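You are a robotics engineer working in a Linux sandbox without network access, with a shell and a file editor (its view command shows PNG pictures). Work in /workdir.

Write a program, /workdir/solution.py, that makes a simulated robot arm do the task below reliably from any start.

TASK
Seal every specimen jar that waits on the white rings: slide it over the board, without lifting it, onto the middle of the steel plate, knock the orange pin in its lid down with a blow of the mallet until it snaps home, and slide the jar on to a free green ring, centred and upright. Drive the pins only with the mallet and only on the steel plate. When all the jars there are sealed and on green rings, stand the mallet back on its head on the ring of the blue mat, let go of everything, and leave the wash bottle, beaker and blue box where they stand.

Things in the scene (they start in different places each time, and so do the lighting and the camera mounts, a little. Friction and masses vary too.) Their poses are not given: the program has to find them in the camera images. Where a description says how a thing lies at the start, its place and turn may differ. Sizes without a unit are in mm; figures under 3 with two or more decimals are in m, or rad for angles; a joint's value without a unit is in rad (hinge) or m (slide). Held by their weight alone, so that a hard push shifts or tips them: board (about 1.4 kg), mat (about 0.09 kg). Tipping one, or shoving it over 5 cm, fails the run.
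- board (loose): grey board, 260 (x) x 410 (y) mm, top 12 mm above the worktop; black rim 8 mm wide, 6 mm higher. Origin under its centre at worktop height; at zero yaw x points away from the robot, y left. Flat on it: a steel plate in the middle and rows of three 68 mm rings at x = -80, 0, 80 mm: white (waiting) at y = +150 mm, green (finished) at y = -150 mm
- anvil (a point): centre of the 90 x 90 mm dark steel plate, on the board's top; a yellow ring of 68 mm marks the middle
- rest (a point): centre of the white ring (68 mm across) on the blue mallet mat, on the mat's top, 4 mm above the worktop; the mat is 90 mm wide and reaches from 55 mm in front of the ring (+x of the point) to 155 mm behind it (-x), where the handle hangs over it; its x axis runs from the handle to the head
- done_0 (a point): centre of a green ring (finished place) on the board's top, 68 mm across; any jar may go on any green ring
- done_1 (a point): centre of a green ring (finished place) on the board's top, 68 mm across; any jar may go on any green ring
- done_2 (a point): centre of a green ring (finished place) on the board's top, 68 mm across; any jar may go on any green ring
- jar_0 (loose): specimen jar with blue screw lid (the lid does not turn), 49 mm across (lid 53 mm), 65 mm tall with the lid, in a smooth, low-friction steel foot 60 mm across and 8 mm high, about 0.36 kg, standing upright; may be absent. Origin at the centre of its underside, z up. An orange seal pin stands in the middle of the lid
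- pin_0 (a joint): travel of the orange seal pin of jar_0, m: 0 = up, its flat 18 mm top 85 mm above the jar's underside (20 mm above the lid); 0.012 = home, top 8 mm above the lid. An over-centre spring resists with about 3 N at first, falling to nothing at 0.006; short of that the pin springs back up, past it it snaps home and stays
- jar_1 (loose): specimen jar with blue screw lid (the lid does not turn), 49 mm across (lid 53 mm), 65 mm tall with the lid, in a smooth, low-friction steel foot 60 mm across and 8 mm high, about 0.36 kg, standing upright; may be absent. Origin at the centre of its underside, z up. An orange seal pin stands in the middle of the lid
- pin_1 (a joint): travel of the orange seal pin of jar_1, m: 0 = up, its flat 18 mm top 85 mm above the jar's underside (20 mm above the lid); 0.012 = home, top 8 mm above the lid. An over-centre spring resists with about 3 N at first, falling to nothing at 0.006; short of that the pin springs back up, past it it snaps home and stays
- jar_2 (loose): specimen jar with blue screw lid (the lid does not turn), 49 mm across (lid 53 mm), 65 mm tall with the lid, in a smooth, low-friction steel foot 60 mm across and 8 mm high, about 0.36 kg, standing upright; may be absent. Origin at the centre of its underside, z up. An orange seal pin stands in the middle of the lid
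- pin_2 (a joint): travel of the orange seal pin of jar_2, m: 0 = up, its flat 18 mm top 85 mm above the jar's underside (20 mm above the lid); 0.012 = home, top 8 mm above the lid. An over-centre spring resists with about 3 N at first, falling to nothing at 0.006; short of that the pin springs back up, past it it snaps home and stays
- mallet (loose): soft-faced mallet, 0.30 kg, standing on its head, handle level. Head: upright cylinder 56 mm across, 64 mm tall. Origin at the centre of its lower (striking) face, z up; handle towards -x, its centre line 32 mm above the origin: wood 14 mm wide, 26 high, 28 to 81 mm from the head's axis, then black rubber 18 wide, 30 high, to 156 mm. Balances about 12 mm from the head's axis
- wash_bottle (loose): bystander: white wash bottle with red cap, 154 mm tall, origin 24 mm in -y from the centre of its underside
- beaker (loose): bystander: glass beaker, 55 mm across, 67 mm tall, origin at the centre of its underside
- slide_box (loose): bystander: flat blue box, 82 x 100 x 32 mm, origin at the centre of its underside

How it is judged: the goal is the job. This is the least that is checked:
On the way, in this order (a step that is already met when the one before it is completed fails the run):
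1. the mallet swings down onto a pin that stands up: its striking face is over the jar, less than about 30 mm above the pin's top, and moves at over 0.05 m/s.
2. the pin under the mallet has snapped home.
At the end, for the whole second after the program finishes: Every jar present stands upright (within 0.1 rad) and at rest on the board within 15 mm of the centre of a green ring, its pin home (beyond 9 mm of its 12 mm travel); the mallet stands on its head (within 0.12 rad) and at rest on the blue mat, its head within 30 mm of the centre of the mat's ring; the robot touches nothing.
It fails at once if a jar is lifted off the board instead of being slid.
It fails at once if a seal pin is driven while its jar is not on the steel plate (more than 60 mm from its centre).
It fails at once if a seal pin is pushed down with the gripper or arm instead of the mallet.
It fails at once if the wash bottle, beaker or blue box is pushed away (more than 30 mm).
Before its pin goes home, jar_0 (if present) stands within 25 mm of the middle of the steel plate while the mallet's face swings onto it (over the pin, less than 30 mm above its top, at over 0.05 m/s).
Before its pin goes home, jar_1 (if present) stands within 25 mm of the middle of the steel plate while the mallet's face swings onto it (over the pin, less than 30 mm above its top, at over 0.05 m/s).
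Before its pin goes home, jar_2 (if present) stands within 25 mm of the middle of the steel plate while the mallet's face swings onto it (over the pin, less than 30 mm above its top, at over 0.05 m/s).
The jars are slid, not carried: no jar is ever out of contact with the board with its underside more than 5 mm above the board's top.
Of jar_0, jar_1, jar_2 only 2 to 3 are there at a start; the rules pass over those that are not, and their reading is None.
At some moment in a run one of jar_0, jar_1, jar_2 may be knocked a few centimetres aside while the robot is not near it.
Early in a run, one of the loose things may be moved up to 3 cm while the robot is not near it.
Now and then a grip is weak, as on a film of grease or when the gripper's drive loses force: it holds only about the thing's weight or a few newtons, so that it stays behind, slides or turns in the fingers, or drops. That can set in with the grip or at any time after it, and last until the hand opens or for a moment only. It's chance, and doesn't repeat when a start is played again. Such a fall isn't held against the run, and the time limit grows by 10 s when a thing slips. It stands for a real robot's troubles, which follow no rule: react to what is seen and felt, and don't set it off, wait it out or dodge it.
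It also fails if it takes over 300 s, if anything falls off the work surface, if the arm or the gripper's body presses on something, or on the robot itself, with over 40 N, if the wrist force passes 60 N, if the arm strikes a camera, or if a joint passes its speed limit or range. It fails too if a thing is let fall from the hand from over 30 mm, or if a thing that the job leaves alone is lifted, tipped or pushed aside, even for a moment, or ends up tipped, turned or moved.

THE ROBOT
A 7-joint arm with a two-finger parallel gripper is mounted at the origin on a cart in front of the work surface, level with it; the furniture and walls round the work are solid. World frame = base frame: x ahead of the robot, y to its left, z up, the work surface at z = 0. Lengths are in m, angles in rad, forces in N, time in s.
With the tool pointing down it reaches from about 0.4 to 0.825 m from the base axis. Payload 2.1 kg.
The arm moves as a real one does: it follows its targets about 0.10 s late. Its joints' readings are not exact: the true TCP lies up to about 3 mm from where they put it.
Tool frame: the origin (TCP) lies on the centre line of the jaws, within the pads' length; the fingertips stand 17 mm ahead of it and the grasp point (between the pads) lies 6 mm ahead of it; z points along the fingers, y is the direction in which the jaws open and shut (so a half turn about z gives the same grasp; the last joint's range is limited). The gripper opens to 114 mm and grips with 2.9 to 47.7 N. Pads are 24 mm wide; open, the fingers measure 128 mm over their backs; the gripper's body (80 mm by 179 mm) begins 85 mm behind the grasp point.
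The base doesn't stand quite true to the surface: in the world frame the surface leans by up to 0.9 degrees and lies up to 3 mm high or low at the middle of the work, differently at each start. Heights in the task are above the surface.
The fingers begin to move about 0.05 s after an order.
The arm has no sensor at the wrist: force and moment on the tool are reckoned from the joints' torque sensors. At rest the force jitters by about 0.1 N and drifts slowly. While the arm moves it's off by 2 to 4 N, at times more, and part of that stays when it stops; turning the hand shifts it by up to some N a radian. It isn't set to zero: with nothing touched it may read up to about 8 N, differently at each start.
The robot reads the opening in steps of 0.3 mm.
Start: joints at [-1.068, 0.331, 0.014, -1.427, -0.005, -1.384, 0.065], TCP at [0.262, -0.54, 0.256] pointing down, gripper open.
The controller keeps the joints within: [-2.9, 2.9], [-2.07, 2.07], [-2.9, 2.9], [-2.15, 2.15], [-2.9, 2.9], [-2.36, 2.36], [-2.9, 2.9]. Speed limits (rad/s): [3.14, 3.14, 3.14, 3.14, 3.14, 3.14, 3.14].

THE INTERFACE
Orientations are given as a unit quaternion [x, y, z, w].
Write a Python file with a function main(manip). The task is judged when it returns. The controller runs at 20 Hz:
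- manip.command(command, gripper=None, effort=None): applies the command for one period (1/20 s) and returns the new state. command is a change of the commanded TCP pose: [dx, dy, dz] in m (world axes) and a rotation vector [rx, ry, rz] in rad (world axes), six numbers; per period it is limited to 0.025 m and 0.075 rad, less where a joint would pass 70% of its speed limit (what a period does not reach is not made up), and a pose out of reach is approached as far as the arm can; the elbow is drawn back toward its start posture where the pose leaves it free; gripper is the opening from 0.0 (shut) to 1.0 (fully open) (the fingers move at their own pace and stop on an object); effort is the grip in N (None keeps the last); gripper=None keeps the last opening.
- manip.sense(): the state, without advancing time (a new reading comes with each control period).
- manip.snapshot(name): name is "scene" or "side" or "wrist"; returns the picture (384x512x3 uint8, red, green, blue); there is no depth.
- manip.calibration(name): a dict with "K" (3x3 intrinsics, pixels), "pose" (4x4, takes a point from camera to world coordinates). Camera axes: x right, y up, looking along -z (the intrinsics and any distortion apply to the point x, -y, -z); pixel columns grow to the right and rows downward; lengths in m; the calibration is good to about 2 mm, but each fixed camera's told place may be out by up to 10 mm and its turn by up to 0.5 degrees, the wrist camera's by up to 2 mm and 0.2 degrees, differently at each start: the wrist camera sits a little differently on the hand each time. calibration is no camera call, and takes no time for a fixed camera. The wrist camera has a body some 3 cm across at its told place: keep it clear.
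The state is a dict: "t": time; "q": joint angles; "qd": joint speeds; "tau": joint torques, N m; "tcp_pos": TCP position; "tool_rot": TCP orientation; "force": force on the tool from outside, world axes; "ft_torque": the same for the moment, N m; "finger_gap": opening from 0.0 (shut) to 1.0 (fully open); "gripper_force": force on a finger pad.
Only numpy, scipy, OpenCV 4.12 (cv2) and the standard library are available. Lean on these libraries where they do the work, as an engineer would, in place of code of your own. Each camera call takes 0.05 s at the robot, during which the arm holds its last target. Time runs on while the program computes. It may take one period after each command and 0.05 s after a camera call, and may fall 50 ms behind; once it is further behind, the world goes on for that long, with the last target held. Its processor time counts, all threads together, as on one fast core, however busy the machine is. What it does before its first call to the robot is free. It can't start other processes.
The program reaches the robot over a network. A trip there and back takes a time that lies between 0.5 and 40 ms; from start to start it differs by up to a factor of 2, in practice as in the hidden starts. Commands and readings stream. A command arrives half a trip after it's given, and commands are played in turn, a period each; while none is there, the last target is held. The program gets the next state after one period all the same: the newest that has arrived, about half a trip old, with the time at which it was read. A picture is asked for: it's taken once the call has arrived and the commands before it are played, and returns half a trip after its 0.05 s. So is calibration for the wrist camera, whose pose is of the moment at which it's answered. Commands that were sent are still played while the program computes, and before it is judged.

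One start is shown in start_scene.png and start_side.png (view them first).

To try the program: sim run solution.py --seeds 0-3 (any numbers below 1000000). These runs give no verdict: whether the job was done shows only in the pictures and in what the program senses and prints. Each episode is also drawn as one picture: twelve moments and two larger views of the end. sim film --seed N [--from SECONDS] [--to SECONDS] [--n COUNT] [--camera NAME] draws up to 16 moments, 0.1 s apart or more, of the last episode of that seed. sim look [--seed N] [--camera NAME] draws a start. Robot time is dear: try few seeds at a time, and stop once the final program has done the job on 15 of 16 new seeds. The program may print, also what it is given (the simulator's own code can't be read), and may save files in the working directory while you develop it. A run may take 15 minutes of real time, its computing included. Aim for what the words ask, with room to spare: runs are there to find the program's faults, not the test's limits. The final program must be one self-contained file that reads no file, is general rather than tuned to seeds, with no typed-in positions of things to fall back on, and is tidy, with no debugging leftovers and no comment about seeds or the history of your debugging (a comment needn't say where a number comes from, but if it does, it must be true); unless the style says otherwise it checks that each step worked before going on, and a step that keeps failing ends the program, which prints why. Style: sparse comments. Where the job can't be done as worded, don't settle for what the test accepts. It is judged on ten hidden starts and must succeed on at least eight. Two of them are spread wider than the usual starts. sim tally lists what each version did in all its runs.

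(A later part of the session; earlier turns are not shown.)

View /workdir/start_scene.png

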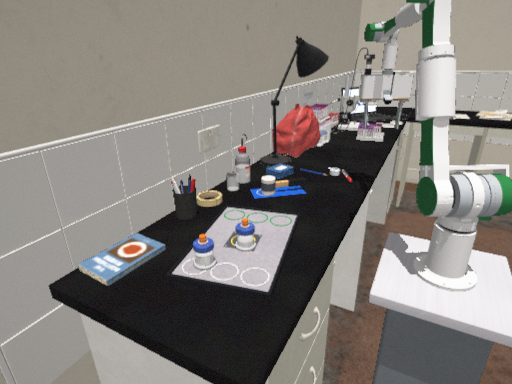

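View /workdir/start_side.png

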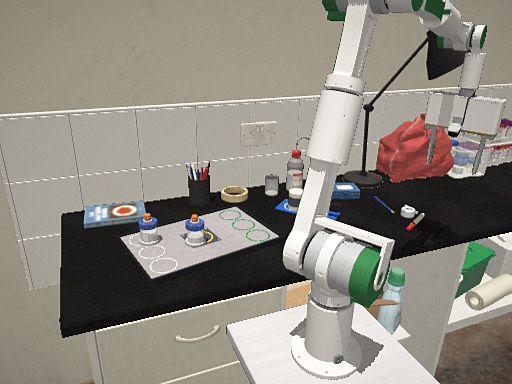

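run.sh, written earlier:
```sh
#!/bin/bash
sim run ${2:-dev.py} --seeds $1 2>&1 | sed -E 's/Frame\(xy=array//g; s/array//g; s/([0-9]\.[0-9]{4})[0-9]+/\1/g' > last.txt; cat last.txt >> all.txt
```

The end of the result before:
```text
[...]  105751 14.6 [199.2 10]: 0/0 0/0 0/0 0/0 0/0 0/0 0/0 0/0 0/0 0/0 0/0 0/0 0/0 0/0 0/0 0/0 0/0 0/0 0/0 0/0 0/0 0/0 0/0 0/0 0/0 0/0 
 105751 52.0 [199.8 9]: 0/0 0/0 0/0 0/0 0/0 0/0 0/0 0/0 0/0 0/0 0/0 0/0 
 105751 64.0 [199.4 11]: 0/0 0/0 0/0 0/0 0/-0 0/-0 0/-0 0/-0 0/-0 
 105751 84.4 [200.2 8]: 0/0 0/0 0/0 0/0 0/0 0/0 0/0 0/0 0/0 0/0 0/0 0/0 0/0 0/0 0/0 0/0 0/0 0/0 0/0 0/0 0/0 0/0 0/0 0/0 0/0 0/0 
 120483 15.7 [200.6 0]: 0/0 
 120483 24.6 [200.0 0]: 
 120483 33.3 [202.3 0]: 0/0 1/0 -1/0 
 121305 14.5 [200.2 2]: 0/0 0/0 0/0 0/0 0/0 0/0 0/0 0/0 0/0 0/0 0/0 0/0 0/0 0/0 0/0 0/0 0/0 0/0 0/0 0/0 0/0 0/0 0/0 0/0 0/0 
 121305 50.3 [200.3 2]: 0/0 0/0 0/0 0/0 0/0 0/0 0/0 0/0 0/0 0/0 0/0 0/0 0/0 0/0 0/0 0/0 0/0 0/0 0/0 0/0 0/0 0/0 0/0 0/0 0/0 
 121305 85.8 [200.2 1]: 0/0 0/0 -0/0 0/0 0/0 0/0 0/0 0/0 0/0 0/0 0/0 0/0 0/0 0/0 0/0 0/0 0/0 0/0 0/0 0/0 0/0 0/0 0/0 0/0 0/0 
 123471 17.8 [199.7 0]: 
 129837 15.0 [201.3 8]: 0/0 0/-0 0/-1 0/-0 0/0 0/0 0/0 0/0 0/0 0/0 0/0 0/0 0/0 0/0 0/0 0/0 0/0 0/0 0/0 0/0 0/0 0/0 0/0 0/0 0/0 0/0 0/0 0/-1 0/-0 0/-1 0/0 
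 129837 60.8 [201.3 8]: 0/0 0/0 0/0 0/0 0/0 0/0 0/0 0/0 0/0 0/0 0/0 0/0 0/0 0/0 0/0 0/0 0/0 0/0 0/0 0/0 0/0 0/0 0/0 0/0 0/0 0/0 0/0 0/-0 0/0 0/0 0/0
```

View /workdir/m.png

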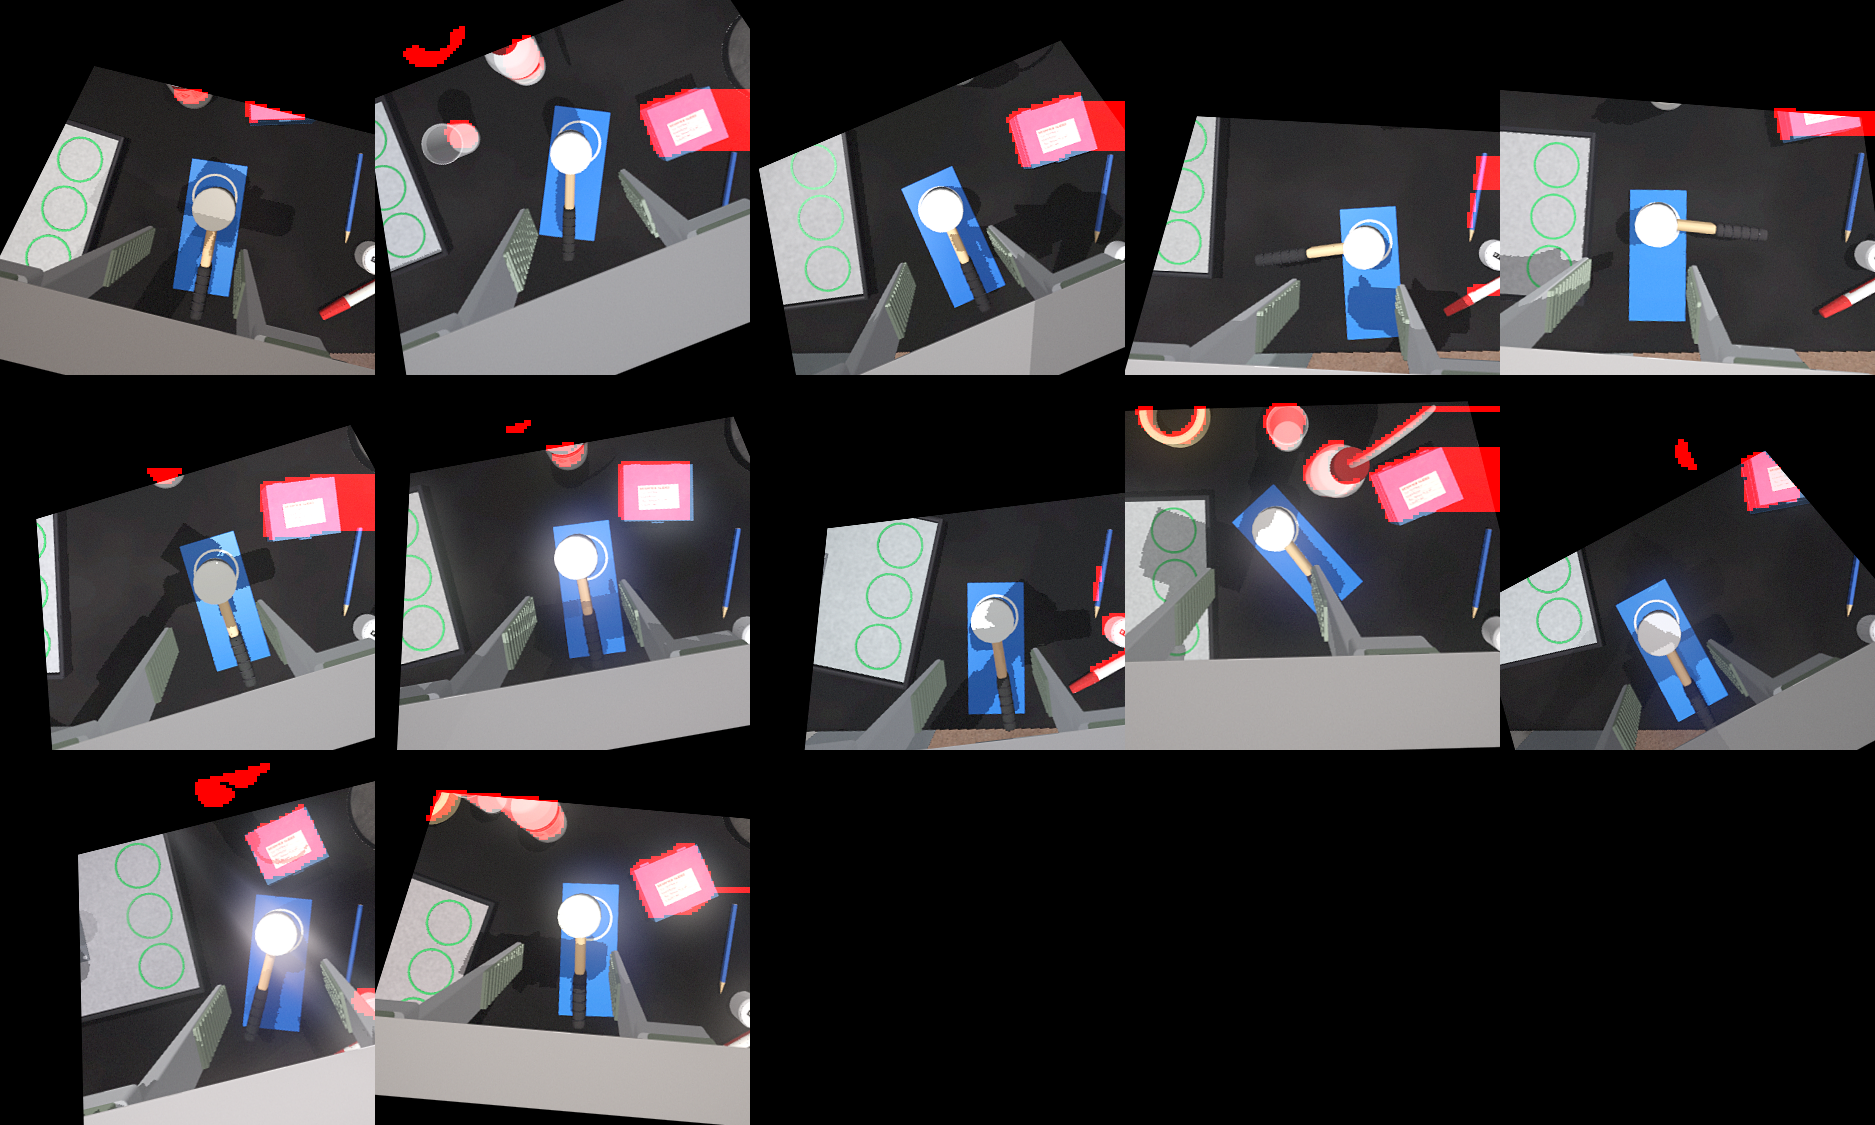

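```bash
cd /workdir && cat solution.py && cat run.sh && awk 'length>120' solution.py
```

```text
"""Seal specimen jars: slide each onto the plate, strike its pin, slide it to a green ring."""
from contextlib import suppress
from dataclasses import dataclass, replace

import cv2
import numpy as np
from scipy.ndimage import convolve1d, distance_transform_edt, gaussian_filter1d
from scipy.optimize import least_squares, linear_sum_assignment
from scipy.spatial.transform import Rotation

PERIOD = 0.05
TIP = 0.017
FULL_OPEN = 0.114
NEAR_REACH, WRIST_TURN = 0.415, 2.5
FINGER_THICK, FINGER_WIDE = 0.007, 0.024
BODY_HALF = np.array([0.04, 0.09])

BOARD_TOP, RIM_HIGH, RIM_WIDE = 0.012, 0.006, 0.008
BOARD_INSIDE = np.array([0.122, 0.197])
RING_R = 0.034
# Far ring first: the near side stays open for the mallet.
GREEN = np.array([[0.08, -0.15], [0.0, -0.15], [-0.08, -0.15]])
WHITE = GREEN * [1, -1]
FOOT_R, LID_R, LID_BOTTOM, LID_TOP = 0.030, 0.0265, 0.054, 0.065
PIN_R, PIN_UP, PIN_HOME = 0.009, 0.085, 0.073
MAT_TOP, MAT_FRONT, MAT_BACK, MAT_HALF = 0.004, 0.055, 0.155, 0.045
HEAD_R, HEAD_H, CAP_BOTTOM = 0.028, 0.064, 0.056
HANDLE_END, HANDLE_HALF, WOOD_TOP = 0.156, 0.009, 0.045
BOTTLE_CAP = 0.12
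# The wash bottle at the height of the gripper's body: (offset from its axis, radius) of shoulder and spout.
BOTTLE = [((0, 0), 0.028), ((0, -0.04), 0.012), ((0, -0.075), 0.012)]

OPENING = 0.078
JAR_GRIP, MALLET_GRIP = 3.0, 18.0
JAR_TCP = 0.044 + TIP
MALLET_TCP = 0.020 + TIP
HOVER = PIN_UP + 0.02 + TIP
CENTRED = 0.007
AIM_OFFSET = np.array([-0.072, -0.055])
TRIES = 6


class Failed(Exception):
    pass


class Mishap(Exception):
    """A step went wrong in a way that a fresh look and another try may mend."""


def rot(a):
    return np.array([[np.cos(a), -np.sin(a)], [np.sin(a), np.cos(a)]])


def unit(a):
    return np.stack([np.cos(a), np.sin(a)], -1)


def wrap(a, period=2 * np.pi):
    return (a + period / 2) % period - period / 2


def norm(v):
    return np.linalg.norm(v, axis=-1)


def grid(centre, half, step):
    n = round(half / step)
    axis = np.arange(-n, n + 1) * step
    return np.stack(np.meshgrid(axis, axis, indexing="ij"), -1) + centre


def peak(score):
    return np.unravel_index(score.argmax(), score.shape)


def segment_distance(p, a, b):
    d = b - a
    t = np.clip(((p - a) * d).sum(-1) / ((d * d).sum(-1) + 1e-12), 0, 1)
    return norm(p - a - t[..., None] * d)


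@dataclass
class Frame:
    xy: np.ndarray
    z: float
    yaw: float

    def world(self, p):
        return self.xy + np.asarray(p) @ rot(self.yaw).T

    def local(self, p):
        return (np.asarray(p) - self.xy) @ rot(self.yaw)


@dataclass(eq=False)
class Jar:
    xy: np.ndarray
    sealed: bool = False


# ---------------------------------------------------------------- vision

class View:
    """A picture with its geometry; `free` masks out the hand in a wrist picture."""

    def __init__(self, image, calibration, state=None):
        self.rgb = image.astype(np.float32)
        self.K = np.array(calibration["K"])
        pose = np.array(calibration["pose"])
        self.R, self.eye = pose[:3, :3] * [1, -1, -1], pose[:3, 3]
        self.free = np.ones(image.shape[:2], np.float32)
        if state is None:
            return
        self.tcp = np.array(state["tcp_pos"])
        tool = Rotation.from_quat(state["tool_rot"])
        half = state["finger_gap"] * FULL_OPEN / 2
        self.free[int(0.755 * len(image)):] = 0
        for side in (-1, 1):
            finger = side * (half + np.array([-0.003, 0.011])), (TIP + 0.002, -0.08)
            rail = side * (half + np.array([0, 0.1])), (-0.069, -0.08)
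            for box in (finger, rail):
                corners = np.reshape(np.meshgrid((-0.015, 0.015), *box), (3, -1)).T
                px = self.project(self.tcp + tool.apply(corners))
                cv2.fillConvexPoly(self.free, cv2.convexHull(px.astype(np.int32)), 0)

    def colour(self, name):
        r, g, b = cv2.split(cv2.GaussianBlur(self.rgb, (0, 0), 0.7))
        excess = {
            "green": lambda: (g - np.maximum(r, b)) * self.free,
            "yellow": lambda: np.minimum(r, g) - b - np.abs(r - g),
            "blue": lambda: b - r,
            "orange": lambda: np.minimum(r - b, 2.5 * (r - g)),
            "red": lambda: r - np.maximum(g, b) - np.abs(g - b),
            "wood": lambda: np.minimum(r - b, 2.5 * np.minimum(r - g, g - b)) * (b > 0.38 * r),
        }[name]()
        return excess / (np.maximum(np.maximum(r, g), b) + 25)

    def whiteness(self):
        r, g, b = cv2.split(self.rgb)
        return np.minimum(np.minimum(r, g), b) / 255

    def blueness(self):
        return np.clip(self.rgb[..., 2] - self.rgb[..., 0], 0, 110) / 110

    def project(self, points):
        p = (points - self.eye) @ self.R @ self.K.T
        return p[..., :2] / p[..., 2:]

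    def hit(self, px, z):
        d = np.c_[px, np.ones(len(px))] @ np.linalg.inv(self.K).T @ self.R.T
        return self.eye[:2] + d[:, :2] * ((z - self.eye[2]) / d[:, 2])[:, None]

    def pixel(self, xy, z):
        return self.project(np.concatenate([xy, np.broadcast_to(z, xy.shape[:-1])[..., None]], -1))

    def sample(self, channel, xy, z):
        return cv2.remap(channel, self.pixel(xy, z).astype(np.float32), None, cv2.INTER_LINEAR)

    def trace(self, channel, xy, z, normals, span, least):
        """Pixels of the steepest fall of `channel` along each normal, and which are sound."""
        offsets = np.linspace(-span, span, 41)
        lines = xy[:, None] + normals[:, None] * offsets[:, None]
        z = np.broadcast_to(z, len(xy))
        profile = self.sample(channel, lines, z[:, None])
        fall = -gaussian_filter1d(profile, 1.5, axis=1, order=1, mode="nearest")
        window = np.abs(np.arange(41) - fall.argmax(1)[:, None]) <= 4
        weight = np.maximum(fall, 0) * window + 1e-9
        edge = xy + normals * (weight @ offsets / weight.sum(1))[:, None]
        sound = (weight.sum(1) > least) & (self.sample(self.free, lines, z[:, None]).min(1) > 0.99)
        return self.pixel(edge, z), sound


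def robust_fit(misfit, start, scale):
    for loss in ("soft_l1", "cauchy"):
        start = least_squares(misfit, start, loss=loss, f_scale=scale, max_nfev=25).x
    return start


def fit_cylinder(view, channel, centre, radius, bottom, top, spans, least):
    """Axis of an upright cylinder that stands out in `channel`, or None."""
    normals = unit(np.linspace(0, 2 * np.pi, 64, endpoint=False))
    for span in spans:
        # The outline is the top edge on the far side and the bottom edge on the near side.
        heights = np.where(normals @ (centre - view.eye[:2]) > 0, top, bottom)
        px, sound = view.trace(channel, centre + radius * normals, heights, normals, span, least)
        if sound.sum() < 24:
            return None
        edge = view.hit(px, heights)[sound]
        centre = robust_fit(lambda v: np.r_[norm(edge - v[:2]) - v[2], v[2] - radius], [*centre, radius], 0.0007)[:2]
    return centre


def find_board(view, near, reach, z):
    """Match the green rings and the yellow one, then refine place, height and yaw."""
    step, margin = 0.002, 90
    xy = grid(near, reach + margin * step, step)
    green, yellow = view.colour("green"), view.colour("yellow")
    off = np.abs(norm(grid(0, 0.046, step)) - RING_R)
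    ring, flank = np.exp(-(off / 0.003) ** 2), np.exp(-((off - 0.008) / 0.002) ** 2)
    kernel = ring / ring.sum() - flank / flank.sum()
    g, y = (cv2.filter2D(view.sample(np.clip(c, 0, 0.2), xy, z), -1, kernel) for c in (green, yellow))

    def inner(a, i=0, j=0):
        return a[margin + i:len(a) - margin + i, margin + j:len(a) - margin + j]

    matches = []
    for yaw in np.arange(-1.2, 1.2, 0.02):
        total = inner(y) + sum(inner(g, *ij) for ij in np.round(GREEN @ rot(yaw).T / step).astype(int))
        matches.append((total.max(), Frame(inner(xy)[peak(total)], z, yaw)))
    score, rough = max(matches, key=lambda m: m[0])
    if score < 0.15:
        return None
    px, centres, weights = [], [], []
    for centre, channel in zip([*GREEN, np.zeros(2)], (green, green, green, yellow)):
        p = np.argwhere(channel > 0.08)[:, ::-1]
        p = p[np.abs(norm(rough.local(view.hit(p, z)) - centre) - RING_R) < 0.007]
        px.append(p)
        centres.append(np.tile(centre, (len(p), 1)))
        weights.append(np.minimum(channel[p[:, 1], p[:, 0]] / 0.25, 1))
    px, centres, weights = map(np.concatenate, (px, centres, weights))
    v = robust_fit(lambda v: weights * (norm(Frame(v[:2], *v[2:]).local(view.hit(px, v[2])) - centres) - RING_R),
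                   [*rough.xy, z, rough.yaw], 0.003)
    return Frame(v[:2], *v[2:])


def find_jars(view, near, reach, z):
    """Centres of the blue lids with an orange pin; z is the height that the jars stand on."""
    step = 0.002
    xy = grid(near, reach + 0.04, step)
    blue, orange = view.colour("blue"), view.colour("orange")
    radius = norm(grid(0, 0.036, step))
    disc, around = radius < LID_R, (radius > LID_R + 0.002) & (radius < 0.036)
    pin = view.sample(orange, xy, z + PIN_HOME) > 0.4
    lid = (view.sample(blue, xy, z + (LID_TOP + LID_BOTTOM) / 2) > 0.25) | pin
    score = cv2.filter2D(lid.astype(np.float32), -1, disc / disc.sum() - 0.5 * around / around.sum())
    score *= cv2.dilate(pin.astype(np.uint8), np.ones((9, 9))) * (norm(xy - near) < reach)
    found = []
    while score.max() > 0.4:
        centre = xy[peak(score)]
        score[norm(xy - centre) < 0.045] = 0
        found.append(fit_cylinder(view, blue, centre, LID_R, z + LID_BOTTOM, z + LID_TOP, (0.007, 0.004), 0.12))
    return [p for p in found if p is not None]


def pin_height(view, centre, z):
    """Height of the pin's top above the jar's underside, from its parallax against the lid."""
    away = centre - view.eye[:2]
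    normals = unit(np.arctan2(away[1], away[0]) + np.linspace(-0.7, 0.7, 15))
    halfway = z + (PIN_UP + PIN_HOME) / 2
    px, sound = view.trace(view.colour("orange"), centre + PIN_R * normals, halfway, normals, 0.007, 0.25)
    if sound.sum() < 10 or norm(away) < 0.04:
        return None
    reach = ((view.hit(px, halfway) - view.eye[:2]) * normals).sum(1)
    heights = view.eye[2] - (view.eye[2] - halfway) * (normals @ away + PIN_R) / reach
    return np.median(heights[sound]) - z


def cap_row(view, mallet):
    """Picture row at which the held mallet's dark body gives way to its white cap; NaN if unclear."""
    front = mallet.xy + HEAD_R * unit(mallet.yaw + np.linspace(-0.6, 0.6, 15))
    white = cv2.blur(view.whiteness(), (3, 1))
    rows = []
    for column, row in view.pixel(front, mallet.z + 0.036).round().astype(int):
        down = white[row:row + 40, column]
        brighter = down > down[:3].mean() + 0.08
        if brighter.any():
            rows.append(row + brighter.argmax())
    return np.mean(np.sort(rows)[3:-3]) if len(rows) >= 11 else np.nan


def handle_shown(view, mallet):
    """How much of the handle shows behind the held head, in m; it grows as the mallet sinks."""
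    back, across = np.meshgrid(np.arange(-0.05, -0.02, 0.001), [-0.003, 0, 0.003])
    wood = view.sample(view.colour("wood"), mallet.world(np.stack([back, across], -1)), mallet.z + WOOD_TOP)
    return (wood > 0.12).sum() * 0.001 / 3


def find_mallet(view, near, reach, z):
    """The standing mallet: a white disc with a wooden handle leading away from it."""
    step = 0.002
    xy = grid(near, reach + 0.04, step)
    white = view.sample(view.whiteness() * view.free, xy, z + HEAD_H)
    slope = np.stack(np.gradient(cv2.GaussianBlur(white, (0, 0), 0.8)), -1)
    slope /= norm(slope)[..., None] + 0.03
    offsets = grid(0, 0.036, step)
    ring = np.exp(-((norm(offsets) - HEAD_R) / 0.002) ** 2)
    kernel = -offsets / HEAD_R * (ring / ring.sum())[..., None]
    score = sum(cv2.filter2D(slope[..., i], -1, kernel[..., i]) for i in (0, 1))
    score *= (cv2.erode(white, (norm(offsets) < 0.021).astype(np.uint8)) > 0.22) * (norm(xy - near) < reach)
    wood, green = view.colour("wood"), view.colour("green")
    angles = np.linspace(-np.pi, np.pi, 180, endpoint=False)
    spokes = -unit(angles)[:, None] * np.linspace(0.045, 0.075, 12)[:, None]
    while score.max() > 0.35:
        centre = xy[peak(score)]
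        score[norm(xy - centre) < 0.015] = 0
        centre = fit_cylinder(view, view.whiteness(), centre, HEAD_R, z + CAP_BOTTOM, z + HEAD_H, (0.005,), 0.06)
        if centre is None:
            continue
        share = (view.sample(wood, centre + spokes, z + WOOD_TOP - 0.006) > 0.12).mean(1)
        ringed = (view.sample(green, centre + spokes * 0.4, z + HEAD_H).max(1) > 0.12).mean() > 0.6
        if share.max() < 0.7 or share.mean() > 0.15 or ringed:
            continue
        direction = share ** 2 @ unit(angles)
        mallet = Frame(centre, z, np.arctan2(direction[1], direction[0]))
        # A handle that leads away from this disc has no wood to either side of it.
        flanks = mallet.world(np.stack(np.meshgrid(np.linspace(-0.075, -0.045, 12), [-0.019, 0.019]), -1))
        if (view.sample(wood, flanks, z + HEAD_H / 2) > 0.12).mean() < 0.25:
            return mallet
    return None


def fit_mat(view, mat):
    """Refine the mat's frame (origin at its ring) on its blue outline."""
    along, across = np.linspace(-MAT_BACK + 0.01, MAT_FRONT - 0.01, 24), np.linspace(-0.036, 0.036, 14)
    points = np.array([(x, s * MAT_HALF) for s in (-1, 1) for x in along]
                      + [(x, y) for x in (MAT_FRONT, -MAT_BACK) for y in across])
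    normals = np.repeat([[0, -1], [0, 1], [1, 0], [-1, 0]], [24, 24, 14, 14], axis=0)
    blue = view.blueness()
    for span in (0.009, 0.005):
        px, sound = view.trace(blue, mat.world(points), mat.z, normals @ rot(mat.yaw).T, span, 0.25)
        if sound[:48].sum() < 14 or sound[48:].sum() < 5:
            return None

        def misfit(v):
            # v[4] is how far blur and glare push the whole outline outward.
            off = ((Frame(v[:2], *v[2:4]).local(view.hit(px, v[2])) - points) * normals).sum(1)
            return np.r_[off[sound] - v[4], 0.05 * (v[2] - mat.z), 0.2 * v[4]]

        v = robust_fit(misfit, [*mat.xy, mat.z, mat.yaw, 0], 0.001)
        mat = Frame(v[:2], *v[2:4])
    return mat


def find_mat(view, near, reach, turn):
    step = 0.003
    xy = grid(near.xy, reach + 0.18, step)
    blue = view.sample(view.blueness() * view.free, xy, near.z) > 0.5
    image = (blue - 0.35 * view.sample(view.free, xy, near.z)).astype(np.float32)
    offsets, penalty = grid(0, 0.18, step), 0.6 * norm(xy - near.xy) + (norm(xy - near.xy) > reach)
    matches = []
    for yaw in near.yaw + np.arange(-turn, turn, 0.05):
        p = offsets @ rot(yaw)
        out = np.maximum(np.maximum(p[..., 0] - MAT_FRONT, -MAT_BACK - p[..., 0]), np.abs(p[..., 1]) - MAT_HALF)
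        kernel = (np.abs(out) < 0.012) * -np.sign(out) / (np.abs(out) < 0.012).sum()
        score = cv2.filter2D(image, -1, kernel) - penalty
        matches.append((score.max(), Frame(xy[peak(score)], near.z, wrap(yaw))))
    score, rough = max(matches, key=lambda m: m[0])
< truncated lines 349-664 >
...olding():
            if abs(arm.gap - 2 * LID_R) > 0.008:
                raise Mishap("the jar isn't between the fingers")

        holding()
        # The hand sinks faster than the surface can lean, so the light grip only ever presses the jar down.
        via = self.jar_route(jar, goal)[0]
        sink = 0.002 + 0.017 * np.cumsum([0, norm(via - jar.xy), norm(goal - via)])
        try:
            arm.go(*[[*p, z - s, yaw] for p, s in zip((jar.xy, via, goal), sink)], speed=0.09, watch=holding)
            arm.wait(0.25)
            arm.press_on((goal - via) / norm(goal - via), holding)
        finally:
            jar.xy = np.array(arm.state["tcp_pos"][:2])
        arm.fingers(OPENING)

    def locate_mallet(self):
        arm = self.arm
        for z, reach in ((self.hover + 0.06, 0.06), (0.35, 0.25)):
            arm.travel(self.mallet.xy - 0.025 * unit(self.board.yaw), z, self.board.yaw, self.hover)
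            view = arm.look()
            seen = find_mallet(view, self.mallet.xy, reach, self.mallet.z)
            if seen:
                if norm(seen.xy - self.mat.xy) < 0.08:
                    self.mat = find_mat(view, self.mat, 0.045, 0.5) or self.mat
                self.mallet = find_mallet(view, seen.xy, 0.02, self.ground(seen.xy)) or seen
                self.mallet_home = (norm(self.mallet.xy - self.mat.xy) < 0.01
                                    and abs(wrap(self.mallet.yaw - self.mat.yaw)) < 0.2)
                self.clutter = Clutter((self.board_view, view), self.board, self.mat, self.mallet, self.front_edge)
                self.bottles += [p for p in find_bottles(view, self.board.z - BOARD_TOP)
                                 if all(norm(p - q) > 0.01 for q in self.bottles)]
                return
        raise Failed("can't find the mallet standing on its head")

    def off_board(self, xy):
        """Distance outward from the middle line of the board's rim."""
        return (np.abs(self.board.local(xy)) - BOARD_INSIDE - RIM_WIDE / 2).max(-1)

    def ground(self, xy):
        if self.off_board(xy) < 0:
            return self.board.z
        x, y = self.mat.local(xy)
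        if -MAT_BACK - 0.01 < x < MAT_FRONT + 0.01 and abs(y) < MAT_HALF + 0.01:
            return self.mat.z
        share = np.clip(self.off_board(xy) / max(self.off_board(self.mat.xy), 0.05), 0, 1)
        return (1 - share) * (self.board.z - BOARD_TOP) + share * (self.mat.z - MAT_TOP)

    def above_rim(self, xy, z):
        """A TCP height, raised where the open fingers could catch the board."""
        return max(z, self.board.z + RIM_HIGH + 0.004 + TIP) if self.off_board(xy) < 0.06 else z

    def take_mallet(self):
        """Grip the mallet by the sides of its head, close to its balance point."""
        arm = self.arm
        arm.fingers(OPENING, wait=False)
        self.locate_mallet()
        mallet = self.mallet
        bearing = np.arctan2(mallet.xy[1], mallet.xy[0])
        turned = bearing + wrap(mallet.yaw - bearing)

        def ease(twist):
            yaw = turned - twist
            tips = mallet.xy + np.outer([-1, 1], unit(yaw + np.pi / 2)) * (OPENING + FINGER_THICK) / 2
            fingers = min(finger_clearance(mallet.xy, yaw, self.others(None)),
                          self.clutter.distance(tips).min() - FINGER_WIDE / 2)
            body = min(self.body_clearance(mallet.xy, yaw), self.body_clearance(self.mat.xy, self.mat.yaw - twist))
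            return min(0, fingers - 0.008, body - 0.025) - 0.003 * abs(twist) - (abs(yaw - bearing) > WRIST_TURN)

        self.twist = max((0, 0.35, -0.35, 0.7, -0.7), key=ease)
        yaw = turned - self.twist
        arm.go([*mallet.xy, self.hover - 0.01, yaw], speed=0.2)
        arm.go([*mallet.xy, self.above_rim(mallet.xy, mallet.z + MALLET_TCP), yaw], speed=0.13, limit=12.0)
        if self.jar_knocked():
            raise Mishap("a jar has moved")
        self.mallet_home = False
        arm.fingers(0, MALLET_GRIP)
        self.hand_view = arm.look()
        self.gripped = Frame(self.hand_view.tcp[:2], mallet.z, yaw)
        self.row, self.shown = self.seat()
        if abs(arm.gap - 2 * HEAD_R) > 0.005:
            raise Mishap("the mallet isn't between the fingers")
        self.face = np.array([self.gripped.local(mallet.xy)[0], 0, mallet.z - self.hand_view.tcp[2]])
        self.checked = arm.state["t"]

    def seat(self):
        handle = replace(self.gripped, yaw=self.gripped.yaw + self.twist)
        return cap_row(self.hand_view, self.gripped), handle_shown(self.hand_view, handle)

    def feel_gap(self):
        if self.arm.gap < 2 * HEAD_R - 0.004:
            raise Mishap("the mallet fell from the fingers")

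    def feel_mallet(self):
        self.feel_gap()
        if self.arm.state["gripper_force"] < MALLET_GRIP / 2:
            raise Mishap("the grip on the mallet went weak")

    def see_mallet(self):
        """Compare the head's place in the picture with its place when it was gripped."""
        self.feel_mallet()
        self.hand_view.rgb = self.arm.manip.snapshot("wrist").astype(np.float32)
        row, shown = self.seat()
        self.checked = self.arm.state["t"]
        # Sinking shows more handle and moves the cap up the picture; a drooping handle moves the cap down.
        shift, more = np.nan_to_num(row - self.row), shown - self.shown
        if more - 0.002 * np.clip(shift, -2.5, 0) > 0.007 or (shift > 6 and shown < max(self.shown - 0.003, 0.001)):
            raise Mishap("the mallet slid in the fingers")

    def watch_mallet(self):
        self.feel_mallet()
        if self.arm.state["t"] - self.checked > 0.18:
            self.see_mallet()

    def hand_pose(self, xy, z, yaw):
        """Tool pose that puts the striking face at (xy, z) with the mallet at `yaw`."""
        yaw = yaw - self.twist
        return [*(xy - rot(yaw) @ self.face[:2]), z - self.face[2], yaw]

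    def mallet_clearance(self, heads, yaws):
        """Least gap between the held mallet, with the fingers, and the jars or the clutter."""
        ends = heads - HANDLE_END * unit(yaws)
        gaps = [norm(heads - p) - FOOT_R - HEAD_R - FINGER_THICK for p in self.others(None)]
        gaps += [segment_distance(p, heads, ends) - FOOT_R - HANDLE_HALF for p in self.others(None)]
        gaps += [self.clutter.distance(heads) - HEAD_R - FINGER_THICK - 0.005]
        gaps += [self.clutter.distance(heads + u * (ends - heads)) - 2 * HANDLE_HALF for u in (0.4, 0.6, 0.8, 1)]
        return np.min(gaps, 0)

    def carry(self, goal, yaw):
        """Take the held mallet to `goal`: just above the rim if there is a way, else over the jars."""
        start, turned = self.arm.pose[:2], self.arm.pose[3] + self.twist
        yaws = np.interp(np.arange(32), [0, 15, 16, 31], [turned, (turned + yaw) / 2, (turned + yaw) / 2, yaw])

        def trouble(points):
            inward = np.maximum(NEAR_REACH - norm(points), self.front_edge + 0.07 - points[..., 0])
            return ((np.maximum(0.025 - self.mallet_clearance(points, yaws), 0) / 0.007) ** 3
                    + (np.maximum(0.025 - self.body_clearance(points, yaws - self.twist), 0) / 0.005) ** 3
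                    + (np.maximum(inward, 0) / 0.02) ** 2)

        vias = self.board.world(grid((-0.02, -0.2), 0.2, 0.02).reshape(-1, 2))
        via, _, points = route(start, goal, vias, trouble)
        clear = self.mallet_clearance(points, yaws).min() > 0.006
        z = self.board.z + (RIM_HIGH + 0.012 if clear else PIN_UP + 0.015)
        lifted = self.hand_pose(start, z, turned)[2]
        if self.arm.pose[2] < lifted - 0.003:
            self.arm.go([*start, lifted, self.arm.pose[3]], speed=0.15, watch=self.feel_mallet)
            self.see_mallet()
        self.arm.go(self.hand_pose(via, z, yaws[15]), self.hand_pose(goal, z, yaw),
                    speed=0.15, limit=12.0, watch=self.watch_mallet)
        self.arm.arrive()
        self.see_mallet()
        return z

    def find_footing(self):
        """Ease the head clear of the jars and off the rim, to the side it is mostly on so as not to hook the board."""
        arm = self.arm
        xy, yaw, side = arm.pose[:2], arm.pose[3] + self.twist, self.off_board(arm.pose[:2])
        if abs(side) > HEAD_R + 0.012 and self.mallet_clearance(xy, yaw) > 0:
            return
        spots = grid(xy, 0.1, 0.005).reshape(-1, 2)
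        level = np.sign(side) * self.off_board(spots) > HEAD_R + 0.014
        spots = spots[level & (self.mallet_clearance(spots, yaw) > 0.005)]
        if len(spots):
            arm.go([*spots[norm(spots - xy).argmin()], *arm.pose[2:]], speed=0.06, limit=8.0, watch=self.feel_gap)

    def set_down(self):
        """Stand the mallet on level ground and let go."""
        arm = self.arm
        arm.wait(0.1)
        with suppress(Mishap):
            self.feel_gap()
            self.find_footing()
        with suppress(Mishap):
            self.feel_gap()
            xy, yaw = arm.pose[:2], arm.pose[3]
            z = self.ground(xy) - self.face[2]
            if arm.pose[2] > z + 0.05:
                arm.go([*xy, z + 0.045, yaw], speed=0.12, limit=9.0, watch=self.feel_gap)
            arm.touch(self.above_rim(xy, z - 0.007))
        arm.fingers(OPENING)
        self.mallet = Frame(arm.pose[:2], self.ground(arm.pose[:2]), arm.pose[3] + self.twist)

    def gauge_face(self):
        """Touch the board with the mallet to learn how far the face is below the TCP."""
        arm, start = self.arm, self.arm.pose
        z = arm.touch(self.board.z - self.face[2] - 0.012)
        self.see_mallet()
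        if z is None:
            raise Mishap("the mallet didn't meet the board")
        self.face[2] = self.board.z - z
        arm.go(start, speed=0.15, limit=40.0, watch=self.feel_mallet)
        arm.wait(0.2)
        self.see_mallet()

    def blow(self, jar, stand, yaw, low, overshoot):
        arm = self.arm
        high = self.board.z + PIN_UP + 0.032
        home = self.board.z + PIN_HOME - overshoot
        raised, poised = self.hand_pose(stand, high, yaw), self.hand_pose(jar.xy, high, yaw)
        arm.go(raised, watch=self.feel_mallet)
        self.see_mallet()
        try:
            arm.go(poised, speed=0.25, watch=self.feel_mallet)
            arm.arrive()
            self.see_mallet()
            arm.go(self.hand_pose(jar.xy, home, yaw), speed=0.3, ramp=1, limit=30.0)
            arm.wait(0.15)
        finally:
            if arm.gap > HEAD_R:
                arm.go([*arm.pose[:2], *poised[2:]], raised, ramp=5, limit=50.0, watch=self.feel_gap)
                arm.arrive()
        self.see_mallet()
        arm.go(self.hand_pose(stand, low, yaw), speed=0.15, watch=self.feel_mallet)
        arm.wait(0.25)
        self.see_mallet()

    def strike(self, jar):
        """With the mallet in hand: stand beside the plate, aim, strike and look at the pin."""
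        plate = self.board.xy

        def room(yaw):
            stand = plate + rot(yaw - self.twist) @ AIM_OFFSET
            handle = [segment_distance(p, plate, plate - HANDLE_END * unit(yaw)) - 0.025 for p in self.others(jar)]
            return min(0.015, self.mallet_clearance(stand, yaw), *handle) - 0.2 * max(0, NEAR_REACH - norm(stand))

        yaw = max(self.board.yaw + self.twist + np.array([0, 0.25, -0.25, 0.5, -0.5]), key=room)
        stand = plate + rot(yaw - self.twist) @ AIM_OFFSET
        low = self.carry(stand, yaw)
        if self.mallet_clearance(stand, yaw) > 0.004:
            self.gauge_face()
        for blows in range(TRIES):
            if not self.inspect(self.arm.look(), jar) or norm(jar.xy - plate) > 0.012:
                print("the jar has left the middle of the plate")
                return
            if jar.sealed:
                return
            self.blow(jar, stand, yaw, low, 0.001 + 0.002 * blows)
        raise Failed("the pin won't go home")

    def use_mallet(self, jar):
        """Take the mallet, strike `jar` (if any) and stand the mallet on its ring."""
        self.take_mallet()
        try:
            if jar:
                self.strike(jar)
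            self.carry(self.mat.xy, self.mat.yaw)
        finally:
            self.set_down()
        self.locate_mallet()

    def off_green(self, jar):
        return norm(self.board.world(GREEN) - jar.xy).min()

    def free_ring(self, jar, rings):
        """The ring that the jar is nearly on, else the first that no other jar is near."""
        rings = self.board.world(rings)
        room = [min(norm(r - p) for p in self.others(jar)) for r in rings]
        best = max(range(len(rings)), key=lambda i: (min(room[i], 2 * FOOT_R + 0.008), norm(rings[i] - jar.xy) < 0.05))
        return rings[best]

    def next_step(self):
        """(name, action) of the next thing to do, or None when the job is done."""
        plate = self.board.xy
        waiting = [j for j in self.jars if not j.sealed]
        astray = [j for j in self.jars if j.sealed and self.off_green(j) > CENTRED]
        jar = min(waiting, key=lambda j: self.jar_route(j, plate)[1], default=None)
        if jar and not astray and norm(jar.xy - plate) < CENTRED:
            return "strike", lambda: self.use_mallet(jar)
        if not self.mallet_home:
            return "return the mallet", lambda: self.use_mallet(None)
        if astray:
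            jar = min(astray, key=self.off_green)
            rings = GREEN[:2] if waiting else GREEN
            return "slide to a green ring", lambda: self.slide(jar, self.free_ring(jar, rings))
        if jar is None:
            return None
        for other in waiting:
            if other is not jar and norm(other.xy - plate) < 2 * FOOT_R + 0.003:
                return "clear the plate", lambda: self.slide(other, self.free_ring(other, WHITE))
        return "slide to the plate", lambda: self.slide(jar, plate)

    def run(self):
        self.survey()
        tries = {}
        while True:
            self.overview()
            step = self.next_step()
            if step is None:
                return
            name, action = step
            key = name, sum(j.sealed for j in self.jars)
            tries[key] = tries.get(key, 0) + 1
            if tries[key] > TRIES:
                raise Failed(f"'{name}' failed {TRIES} times")
            print(f"{self.arm.state['t']:5.1f} s: {name}")
            try:
                action()
            except Mishap as mishap:
                print(f"{self.arm.state['t']:5.1f} s: {mishap}")
                self.arm.fingers(OPENING)


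def main(manip):
    job = Job(manip)
    try:
        job.run()
        print(f"done: {len(job.jars)} jars sealed, all within {1000 * max(map(job.off_green, job.jars)):.0f} mm of a "
              f"green ring's centre; mallet {1000 * norm(job.mallet.xy - job.mat.xy):.0f} mm from its ring's centre")
    except (Failed, Mishap) as reason:
        print(f"gave up: {reason}")
#!/bin/bash
sim run ${2:-dev.py} --seeds $1 2>&1 | sed -E 's/Frame\(xy=array//g; s/array//g; s/([0-9]\.[0-9]{4})[0-9]+/\1/g' > last.txt; cat last.txt >> all.txt
```

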